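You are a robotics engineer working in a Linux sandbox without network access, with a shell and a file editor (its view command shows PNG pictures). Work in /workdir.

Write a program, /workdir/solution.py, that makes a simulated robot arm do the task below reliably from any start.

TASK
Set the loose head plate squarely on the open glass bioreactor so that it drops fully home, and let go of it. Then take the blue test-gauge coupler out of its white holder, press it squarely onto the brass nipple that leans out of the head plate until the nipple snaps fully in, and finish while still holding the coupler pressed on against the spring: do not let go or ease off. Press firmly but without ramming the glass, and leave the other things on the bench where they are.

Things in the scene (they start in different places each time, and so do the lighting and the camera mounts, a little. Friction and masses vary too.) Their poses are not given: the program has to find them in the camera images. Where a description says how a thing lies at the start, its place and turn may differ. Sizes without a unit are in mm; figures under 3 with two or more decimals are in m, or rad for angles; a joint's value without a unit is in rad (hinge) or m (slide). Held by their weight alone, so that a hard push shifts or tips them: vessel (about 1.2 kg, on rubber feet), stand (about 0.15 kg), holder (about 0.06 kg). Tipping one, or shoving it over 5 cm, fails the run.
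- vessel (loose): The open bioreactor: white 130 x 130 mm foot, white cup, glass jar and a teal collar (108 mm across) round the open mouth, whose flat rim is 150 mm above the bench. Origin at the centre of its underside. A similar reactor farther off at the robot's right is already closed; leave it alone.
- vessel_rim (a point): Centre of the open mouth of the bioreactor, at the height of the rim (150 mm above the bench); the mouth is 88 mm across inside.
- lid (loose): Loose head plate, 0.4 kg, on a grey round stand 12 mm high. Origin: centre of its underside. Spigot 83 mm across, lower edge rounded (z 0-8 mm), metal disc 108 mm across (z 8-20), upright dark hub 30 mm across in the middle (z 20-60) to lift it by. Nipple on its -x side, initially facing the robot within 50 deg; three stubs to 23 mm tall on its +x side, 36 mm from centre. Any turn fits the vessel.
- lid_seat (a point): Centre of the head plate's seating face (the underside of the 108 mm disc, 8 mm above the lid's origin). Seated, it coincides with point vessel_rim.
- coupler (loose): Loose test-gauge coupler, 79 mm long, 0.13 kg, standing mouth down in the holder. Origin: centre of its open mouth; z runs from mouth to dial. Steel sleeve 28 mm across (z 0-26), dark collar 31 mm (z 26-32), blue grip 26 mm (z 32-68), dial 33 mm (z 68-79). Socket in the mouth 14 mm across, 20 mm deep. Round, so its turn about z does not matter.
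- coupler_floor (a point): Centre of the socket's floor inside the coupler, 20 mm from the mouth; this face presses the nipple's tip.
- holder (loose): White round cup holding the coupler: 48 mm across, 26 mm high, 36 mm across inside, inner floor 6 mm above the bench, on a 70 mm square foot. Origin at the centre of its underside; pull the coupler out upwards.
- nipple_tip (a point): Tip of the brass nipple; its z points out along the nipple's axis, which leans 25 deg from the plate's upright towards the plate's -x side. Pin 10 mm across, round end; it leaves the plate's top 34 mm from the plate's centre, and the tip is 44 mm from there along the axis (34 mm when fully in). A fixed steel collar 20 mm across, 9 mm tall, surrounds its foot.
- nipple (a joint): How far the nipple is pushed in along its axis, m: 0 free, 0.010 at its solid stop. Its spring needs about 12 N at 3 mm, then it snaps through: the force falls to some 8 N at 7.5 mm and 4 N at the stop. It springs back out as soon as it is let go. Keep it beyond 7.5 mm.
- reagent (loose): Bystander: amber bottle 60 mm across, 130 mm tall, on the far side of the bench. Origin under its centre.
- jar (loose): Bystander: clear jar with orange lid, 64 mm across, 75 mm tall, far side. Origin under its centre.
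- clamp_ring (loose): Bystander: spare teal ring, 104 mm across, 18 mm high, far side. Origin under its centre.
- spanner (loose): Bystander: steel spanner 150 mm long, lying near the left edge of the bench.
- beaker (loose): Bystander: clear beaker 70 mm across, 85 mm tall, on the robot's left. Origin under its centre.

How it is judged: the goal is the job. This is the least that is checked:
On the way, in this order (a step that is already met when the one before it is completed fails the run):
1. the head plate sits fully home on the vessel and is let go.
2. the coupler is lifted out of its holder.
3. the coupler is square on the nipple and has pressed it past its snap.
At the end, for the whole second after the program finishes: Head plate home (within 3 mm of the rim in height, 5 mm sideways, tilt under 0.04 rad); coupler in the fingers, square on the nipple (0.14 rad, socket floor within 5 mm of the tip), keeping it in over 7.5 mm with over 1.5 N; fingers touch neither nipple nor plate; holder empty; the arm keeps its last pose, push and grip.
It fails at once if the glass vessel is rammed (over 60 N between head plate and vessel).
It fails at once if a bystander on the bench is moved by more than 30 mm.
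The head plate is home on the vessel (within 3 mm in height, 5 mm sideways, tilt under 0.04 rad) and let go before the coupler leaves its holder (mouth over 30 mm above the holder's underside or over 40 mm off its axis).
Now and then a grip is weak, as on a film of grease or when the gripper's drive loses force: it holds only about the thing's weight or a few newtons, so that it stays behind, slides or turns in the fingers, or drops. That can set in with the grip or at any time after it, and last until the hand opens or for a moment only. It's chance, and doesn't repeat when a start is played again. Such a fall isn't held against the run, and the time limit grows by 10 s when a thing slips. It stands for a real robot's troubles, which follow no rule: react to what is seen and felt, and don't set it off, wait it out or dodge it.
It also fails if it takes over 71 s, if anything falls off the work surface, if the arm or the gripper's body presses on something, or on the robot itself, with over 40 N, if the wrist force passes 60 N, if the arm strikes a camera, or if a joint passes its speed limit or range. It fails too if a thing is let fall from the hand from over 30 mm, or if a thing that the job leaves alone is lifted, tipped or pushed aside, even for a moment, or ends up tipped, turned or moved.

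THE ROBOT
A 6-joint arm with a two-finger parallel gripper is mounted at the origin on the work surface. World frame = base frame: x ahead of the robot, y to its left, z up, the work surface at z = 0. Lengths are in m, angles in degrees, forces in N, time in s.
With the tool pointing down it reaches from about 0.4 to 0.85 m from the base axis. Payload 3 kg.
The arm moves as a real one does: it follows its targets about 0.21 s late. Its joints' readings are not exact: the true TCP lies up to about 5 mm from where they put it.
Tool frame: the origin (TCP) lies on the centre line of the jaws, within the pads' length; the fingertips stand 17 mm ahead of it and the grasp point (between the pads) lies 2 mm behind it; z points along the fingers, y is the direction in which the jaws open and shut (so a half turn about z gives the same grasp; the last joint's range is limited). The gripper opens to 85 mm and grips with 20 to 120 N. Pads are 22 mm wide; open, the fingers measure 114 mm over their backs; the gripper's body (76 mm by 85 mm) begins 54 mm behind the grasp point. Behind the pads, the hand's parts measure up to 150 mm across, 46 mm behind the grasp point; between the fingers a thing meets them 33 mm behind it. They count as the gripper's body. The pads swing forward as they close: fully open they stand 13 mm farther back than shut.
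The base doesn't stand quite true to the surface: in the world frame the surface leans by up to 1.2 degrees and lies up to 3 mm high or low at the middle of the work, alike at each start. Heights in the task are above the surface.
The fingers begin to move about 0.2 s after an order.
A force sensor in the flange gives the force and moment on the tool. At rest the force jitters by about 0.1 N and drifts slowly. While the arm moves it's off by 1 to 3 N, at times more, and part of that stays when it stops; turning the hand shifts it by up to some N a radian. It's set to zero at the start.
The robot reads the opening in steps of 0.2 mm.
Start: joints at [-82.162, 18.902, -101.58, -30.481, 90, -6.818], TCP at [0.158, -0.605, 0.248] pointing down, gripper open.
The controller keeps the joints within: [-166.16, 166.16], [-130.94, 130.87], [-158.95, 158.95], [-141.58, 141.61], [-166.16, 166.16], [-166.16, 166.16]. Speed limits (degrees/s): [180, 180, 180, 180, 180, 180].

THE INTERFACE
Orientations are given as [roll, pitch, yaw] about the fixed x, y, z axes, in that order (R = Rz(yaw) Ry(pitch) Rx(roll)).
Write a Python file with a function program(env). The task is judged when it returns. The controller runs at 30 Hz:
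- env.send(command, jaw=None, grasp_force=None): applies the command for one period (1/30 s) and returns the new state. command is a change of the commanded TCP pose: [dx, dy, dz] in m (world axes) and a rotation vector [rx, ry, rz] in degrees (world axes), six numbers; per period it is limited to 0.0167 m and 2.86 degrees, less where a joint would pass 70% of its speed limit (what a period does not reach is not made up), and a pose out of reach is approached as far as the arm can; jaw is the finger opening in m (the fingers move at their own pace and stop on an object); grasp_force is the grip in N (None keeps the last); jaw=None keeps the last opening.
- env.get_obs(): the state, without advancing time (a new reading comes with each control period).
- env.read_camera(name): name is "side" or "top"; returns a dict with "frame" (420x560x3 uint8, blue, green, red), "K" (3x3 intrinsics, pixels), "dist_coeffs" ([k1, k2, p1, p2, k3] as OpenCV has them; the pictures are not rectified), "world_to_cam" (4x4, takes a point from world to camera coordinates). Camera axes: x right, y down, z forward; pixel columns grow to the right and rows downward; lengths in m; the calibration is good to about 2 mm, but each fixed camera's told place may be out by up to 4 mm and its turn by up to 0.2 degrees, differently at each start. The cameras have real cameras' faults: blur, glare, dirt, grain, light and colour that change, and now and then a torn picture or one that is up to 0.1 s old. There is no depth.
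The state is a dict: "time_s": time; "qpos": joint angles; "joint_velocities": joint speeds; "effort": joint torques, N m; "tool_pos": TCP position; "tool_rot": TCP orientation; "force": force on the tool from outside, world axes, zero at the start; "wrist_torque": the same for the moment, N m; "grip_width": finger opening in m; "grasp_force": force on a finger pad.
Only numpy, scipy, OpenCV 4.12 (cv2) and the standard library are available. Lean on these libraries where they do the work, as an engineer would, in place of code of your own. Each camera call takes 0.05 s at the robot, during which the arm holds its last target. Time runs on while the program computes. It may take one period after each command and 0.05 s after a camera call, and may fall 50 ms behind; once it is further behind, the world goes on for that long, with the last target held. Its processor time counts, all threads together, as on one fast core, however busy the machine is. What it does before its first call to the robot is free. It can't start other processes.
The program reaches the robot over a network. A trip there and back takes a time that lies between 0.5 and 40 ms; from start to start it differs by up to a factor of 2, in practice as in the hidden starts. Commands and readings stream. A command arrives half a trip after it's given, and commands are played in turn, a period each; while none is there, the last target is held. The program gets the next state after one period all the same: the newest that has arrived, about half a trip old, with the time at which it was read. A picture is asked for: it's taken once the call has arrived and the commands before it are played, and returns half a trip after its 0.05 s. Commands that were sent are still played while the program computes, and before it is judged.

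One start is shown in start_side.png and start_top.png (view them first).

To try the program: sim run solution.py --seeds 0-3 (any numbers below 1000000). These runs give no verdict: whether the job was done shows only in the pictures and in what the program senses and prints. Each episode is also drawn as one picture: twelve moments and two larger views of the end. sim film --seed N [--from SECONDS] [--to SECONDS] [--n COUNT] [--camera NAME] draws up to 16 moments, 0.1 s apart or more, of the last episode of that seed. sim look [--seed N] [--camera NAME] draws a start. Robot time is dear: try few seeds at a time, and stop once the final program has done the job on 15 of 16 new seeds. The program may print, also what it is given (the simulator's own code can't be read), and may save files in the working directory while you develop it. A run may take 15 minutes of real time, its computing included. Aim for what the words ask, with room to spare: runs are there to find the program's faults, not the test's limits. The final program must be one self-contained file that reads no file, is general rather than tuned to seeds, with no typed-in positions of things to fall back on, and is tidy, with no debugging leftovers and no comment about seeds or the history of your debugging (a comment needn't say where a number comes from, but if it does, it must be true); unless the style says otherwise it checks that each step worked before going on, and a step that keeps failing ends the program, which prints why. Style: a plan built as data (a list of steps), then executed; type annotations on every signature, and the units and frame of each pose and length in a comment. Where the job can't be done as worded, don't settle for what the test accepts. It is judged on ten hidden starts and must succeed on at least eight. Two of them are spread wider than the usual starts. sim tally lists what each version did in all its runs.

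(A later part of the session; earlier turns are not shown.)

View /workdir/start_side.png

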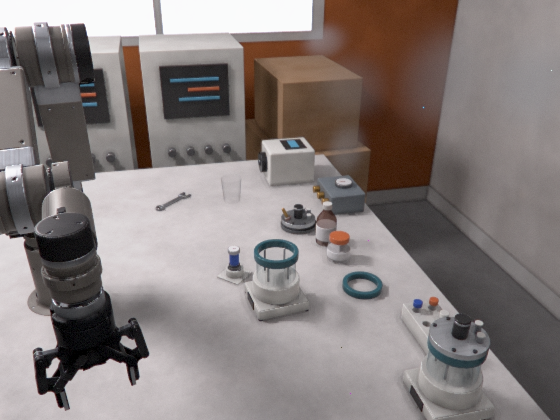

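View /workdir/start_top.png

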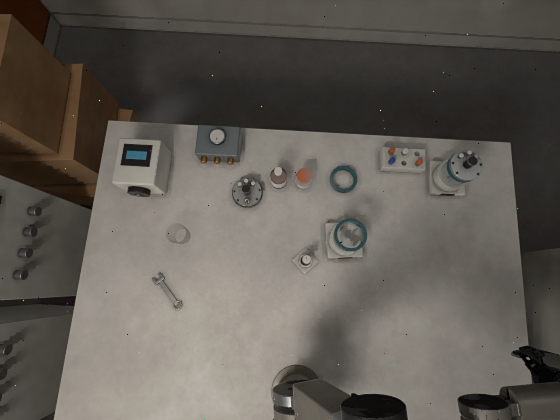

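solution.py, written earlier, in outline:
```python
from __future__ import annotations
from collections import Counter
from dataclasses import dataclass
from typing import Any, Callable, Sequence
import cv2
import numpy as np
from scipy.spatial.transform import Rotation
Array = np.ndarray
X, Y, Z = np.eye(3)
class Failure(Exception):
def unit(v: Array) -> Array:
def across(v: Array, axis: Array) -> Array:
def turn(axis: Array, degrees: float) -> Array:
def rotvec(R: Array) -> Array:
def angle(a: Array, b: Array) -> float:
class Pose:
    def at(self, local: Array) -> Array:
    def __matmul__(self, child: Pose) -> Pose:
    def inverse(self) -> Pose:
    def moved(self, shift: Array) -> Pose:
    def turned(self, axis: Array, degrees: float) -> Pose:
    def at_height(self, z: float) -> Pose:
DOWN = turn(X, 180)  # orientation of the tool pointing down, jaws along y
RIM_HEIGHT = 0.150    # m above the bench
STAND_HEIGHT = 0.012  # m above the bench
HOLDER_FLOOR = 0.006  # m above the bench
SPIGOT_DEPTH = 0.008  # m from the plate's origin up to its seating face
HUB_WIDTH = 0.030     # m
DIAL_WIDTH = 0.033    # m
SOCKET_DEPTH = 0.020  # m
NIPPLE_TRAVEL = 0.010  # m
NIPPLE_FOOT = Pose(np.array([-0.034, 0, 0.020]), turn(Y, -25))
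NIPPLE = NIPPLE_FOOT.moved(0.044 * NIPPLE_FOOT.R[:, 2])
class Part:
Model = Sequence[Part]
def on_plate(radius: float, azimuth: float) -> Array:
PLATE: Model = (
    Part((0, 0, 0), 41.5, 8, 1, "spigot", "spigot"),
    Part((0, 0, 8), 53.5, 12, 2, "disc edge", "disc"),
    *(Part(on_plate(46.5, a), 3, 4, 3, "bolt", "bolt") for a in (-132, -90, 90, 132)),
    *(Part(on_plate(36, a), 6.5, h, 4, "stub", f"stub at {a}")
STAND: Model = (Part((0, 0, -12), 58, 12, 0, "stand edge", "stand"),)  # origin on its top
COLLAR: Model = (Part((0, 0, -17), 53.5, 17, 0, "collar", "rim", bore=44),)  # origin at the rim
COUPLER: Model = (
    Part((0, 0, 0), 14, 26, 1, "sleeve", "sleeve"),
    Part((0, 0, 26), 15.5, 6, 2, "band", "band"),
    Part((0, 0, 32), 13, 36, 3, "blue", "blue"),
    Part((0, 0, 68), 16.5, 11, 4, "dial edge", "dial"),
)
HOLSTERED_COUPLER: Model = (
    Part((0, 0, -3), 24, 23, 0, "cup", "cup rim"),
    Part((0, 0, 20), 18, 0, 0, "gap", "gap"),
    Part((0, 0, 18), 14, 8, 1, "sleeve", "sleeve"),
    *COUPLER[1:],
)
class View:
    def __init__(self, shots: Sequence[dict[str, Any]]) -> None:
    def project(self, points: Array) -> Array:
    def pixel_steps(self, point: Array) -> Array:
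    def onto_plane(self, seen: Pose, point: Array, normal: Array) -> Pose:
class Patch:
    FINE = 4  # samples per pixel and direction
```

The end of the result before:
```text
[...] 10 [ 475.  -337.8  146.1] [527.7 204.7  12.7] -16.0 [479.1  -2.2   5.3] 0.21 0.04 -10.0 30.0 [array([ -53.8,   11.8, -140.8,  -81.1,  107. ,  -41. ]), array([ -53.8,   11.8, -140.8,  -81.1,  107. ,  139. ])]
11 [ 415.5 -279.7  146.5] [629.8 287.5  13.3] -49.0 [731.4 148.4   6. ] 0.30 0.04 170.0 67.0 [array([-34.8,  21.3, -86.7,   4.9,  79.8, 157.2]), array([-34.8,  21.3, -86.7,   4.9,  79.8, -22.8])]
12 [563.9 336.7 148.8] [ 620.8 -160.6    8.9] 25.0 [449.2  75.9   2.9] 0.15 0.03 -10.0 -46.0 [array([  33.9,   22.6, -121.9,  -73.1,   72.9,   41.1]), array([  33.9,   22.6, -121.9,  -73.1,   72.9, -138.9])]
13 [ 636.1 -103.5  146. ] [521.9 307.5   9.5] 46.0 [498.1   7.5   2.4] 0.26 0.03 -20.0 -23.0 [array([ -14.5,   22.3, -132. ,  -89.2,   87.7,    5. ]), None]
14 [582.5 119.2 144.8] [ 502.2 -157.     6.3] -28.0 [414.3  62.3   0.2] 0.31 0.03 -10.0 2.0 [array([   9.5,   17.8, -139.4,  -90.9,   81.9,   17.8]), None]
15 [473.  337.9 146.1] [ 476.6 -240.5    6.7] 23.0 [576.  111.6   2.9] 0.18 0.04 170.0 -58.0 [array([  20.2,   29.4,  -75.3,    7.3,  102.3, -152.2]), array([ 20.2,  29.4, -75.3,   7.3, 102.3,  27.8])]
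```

```bash
cd /workdir; cat > dev/t6.py <<'E'
import sys; sys.path.insert(0,'.')
from solution import *
import pickle
np.set_printoptions(precision=1,suppress=True,linewidth=200)
for s in range(16):
    d=pickle.load(open(f'data/s{s}.pkl','rb')); top,side=Cues(View(d['top'][1:4])),Cues(View(d['side'][3:6]))
    a = bright_disc(top.on_level(top.dark, HOLDER_FLOOR + 0.079), DIAL_WIDTH / 2)
    blue = ring_mean(side.on_level(side.blue, HOLDER_FLOOR + 0.05), 0, 0.012)
    b= widen(soft(blue, 0.15))
    print(s,end=' ')
    for g in proposals(a+.3*b, HOLDER_FLOOR, 5):
        i=tuple(np.rint((g.p[:2]-GRID[0,0])/CELL).astype(int))
        tf, above = Patch(top.view, HOLSTERED_COUPLER, g, 2).fit([g])
        sf, aside = Patch(side.view, HOLSTERED_COUPLER, above, 5).fit([above])
        print('| %4d %4d  %.2f %.2f  %.2f %.2f'%(*g.p[:2]*1e3,a[i],b[i],tf,sf),end=' ')
    print()
E
OMP_NUM_THREADS=1 python3 dev/t6.py
```

```text
0 |  796 -323  0.62 0.66  0.18 0.15 |  728 -163  0.82 0.00  0.25 0.12 |  828 -275  0.65 0.47  0.20 0.13 |  792  112  0.78 0.00  0.33 0.23 |  424   44  0.48 0.99  0.48 0.76 
1 |  448   36  0.66 0.95  0.67 0.42 |  816 -319  0.55 0.99  0.31 0.14 |  460 -147  0.83 0.01  0.36 0.25 |  688 -147  0.82 0.00  0.26 0.12 |  476 -203  0.82 0.00  0.28 0.24 
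2 |  516    4  0.57 0.99  0.64 0.59 |  736 -191  0.83 0.07  0.32 0.11 |  588 -259  0.81 0.00  0.24 0.22 |  760  104  0.80 0.00  0.31 0.39 |  672  184  0.77 0.00  0.21 0.32 
3 |  828 -331  0.66 0.67  0.26 0.15 |  444   -7  0.56 0.95  0.47 0.76 |  732 -155  0.83 0.00  0.36 0.18 |  652  112  0.79 0.13  0.26 0.26 |  752  180  0.78 0.00  0.27 0.22 
4 |  748  188  0.89 0.00  0.51 0.34 |  712 -139  0.84 0.02  0.30 0.18 |  816 -323  0.55 0.96  0.33 0.28 |  428   88  0.78 0.01  0.51 0.72 |  560 -283  0.77 0.01  0.23 0.18 
5 |  712 -191  0.82 0.10  0.30 0.15 |  408 -187  0.83 0.00  0.25 0.26 |  412 -127  0.81 0.00  0.36 0.41 |  820 -275  0.55 0.79  0.16 0.14 |  556  208  0.75 0.05  0.24 0.20 
6 |  540  -35  0.71 0.73  0.78 0.76 |  824 -279  0.62 0.97  0.19 0.17 |  788  128  0.87 0.00  0.47 0.19 |  544  288  0.79 0.00  0.25 0.28 |  488  288  0.78 0.00  0.30 0.29 
7 |  708 -155  0.82 0.06  0.29 0.16 |  608  316  0.82 0.00  0.22 0.42 |  824 -279  0.59 0.74  0.19 0.14 |  416  -47  0.51 0.89  0.68 0.73 |  504  436  0.73 0.12  0.35 0.17 
8 |  424  -87  0.73 0.98  0.72 0.74 |  752  124  0.86 0.00  0.39 0.42 |  720 -159  0.85 0.03  0.32 0.15 |  824 -331  0.58 0.87  0.33 0.20 |  568  344  0.79 0.13  0.16 0.42 
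9 |  504  -31  0.67 0.97  0.78 0.76 |  796 -323  0.63 0.69  0.17 0.18 |  712  112  0.80 0.00  0.35 0.46 |  820 -275  0.55 0.72  0.16 0.13 |  644  276  0.71 0.13  0.30 0.33 
10 |  760 -115  0.83 0.19  0.26 0.17 |  712  144  0.86 0.00  0.43 0.36 |  820 -275  0.59 0.87  0.21 0.14 |  480   -7  0.56 0.95  0.62 0.64 |  512 -359  0.80 0.01  0.18 0.08 
11 |  736  148  0.82 0.00  0.43 0.39 |  820 -279  0.51 0.94  0.12 0.09 |  832 -319  0.42 0.92  0.41 0.14 |  712 -227  0.57 0.42  0.23 0.19 |  600  244  0.69 0.00  0.27 0.33 
12 |  824 -275  0.76 0.85  0.25 0.22 |  448   76  0.58 1.00  0.55 0.74 |  828 -319  0.59 0.93  0.23 0.14 |  768  156  0.84 0.00  0.45 0.42 |  764 -143  0.81 0.08  0.32 0.16 
13 |  640 -139  0.81 0.00  0.29 0.29 |  780 -167  0.78 0.00  0.31 0.15 |  788  120  0.75 0.00  0.33 0.20 |  648  -79  0.74 0.00  0.22 0.40 |  800 -319  0.45 0.79  0.11 0.13 
14 |  620  124  0.81 0.01  0.26 0.14 |  472 -163  0.77 0.03  0.23 0.17 |  832 -315  0.48 0.98  0.34 0.13 |  796 -319  0.54 0.66  0.12 0.14 |  696 -143  0.73 0.01  0.27 0.18 
15 |  712  -99  0.83 0.02  0.35 0.12 |  576  112  0.49 1.00  0.76 0.75 |  752  148  0.73 0.00  0.26 0.43 |  448  356  0.73 0.00  0.22 0.26 |  800 -451  0.68 0.08  0.17 0.19
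```

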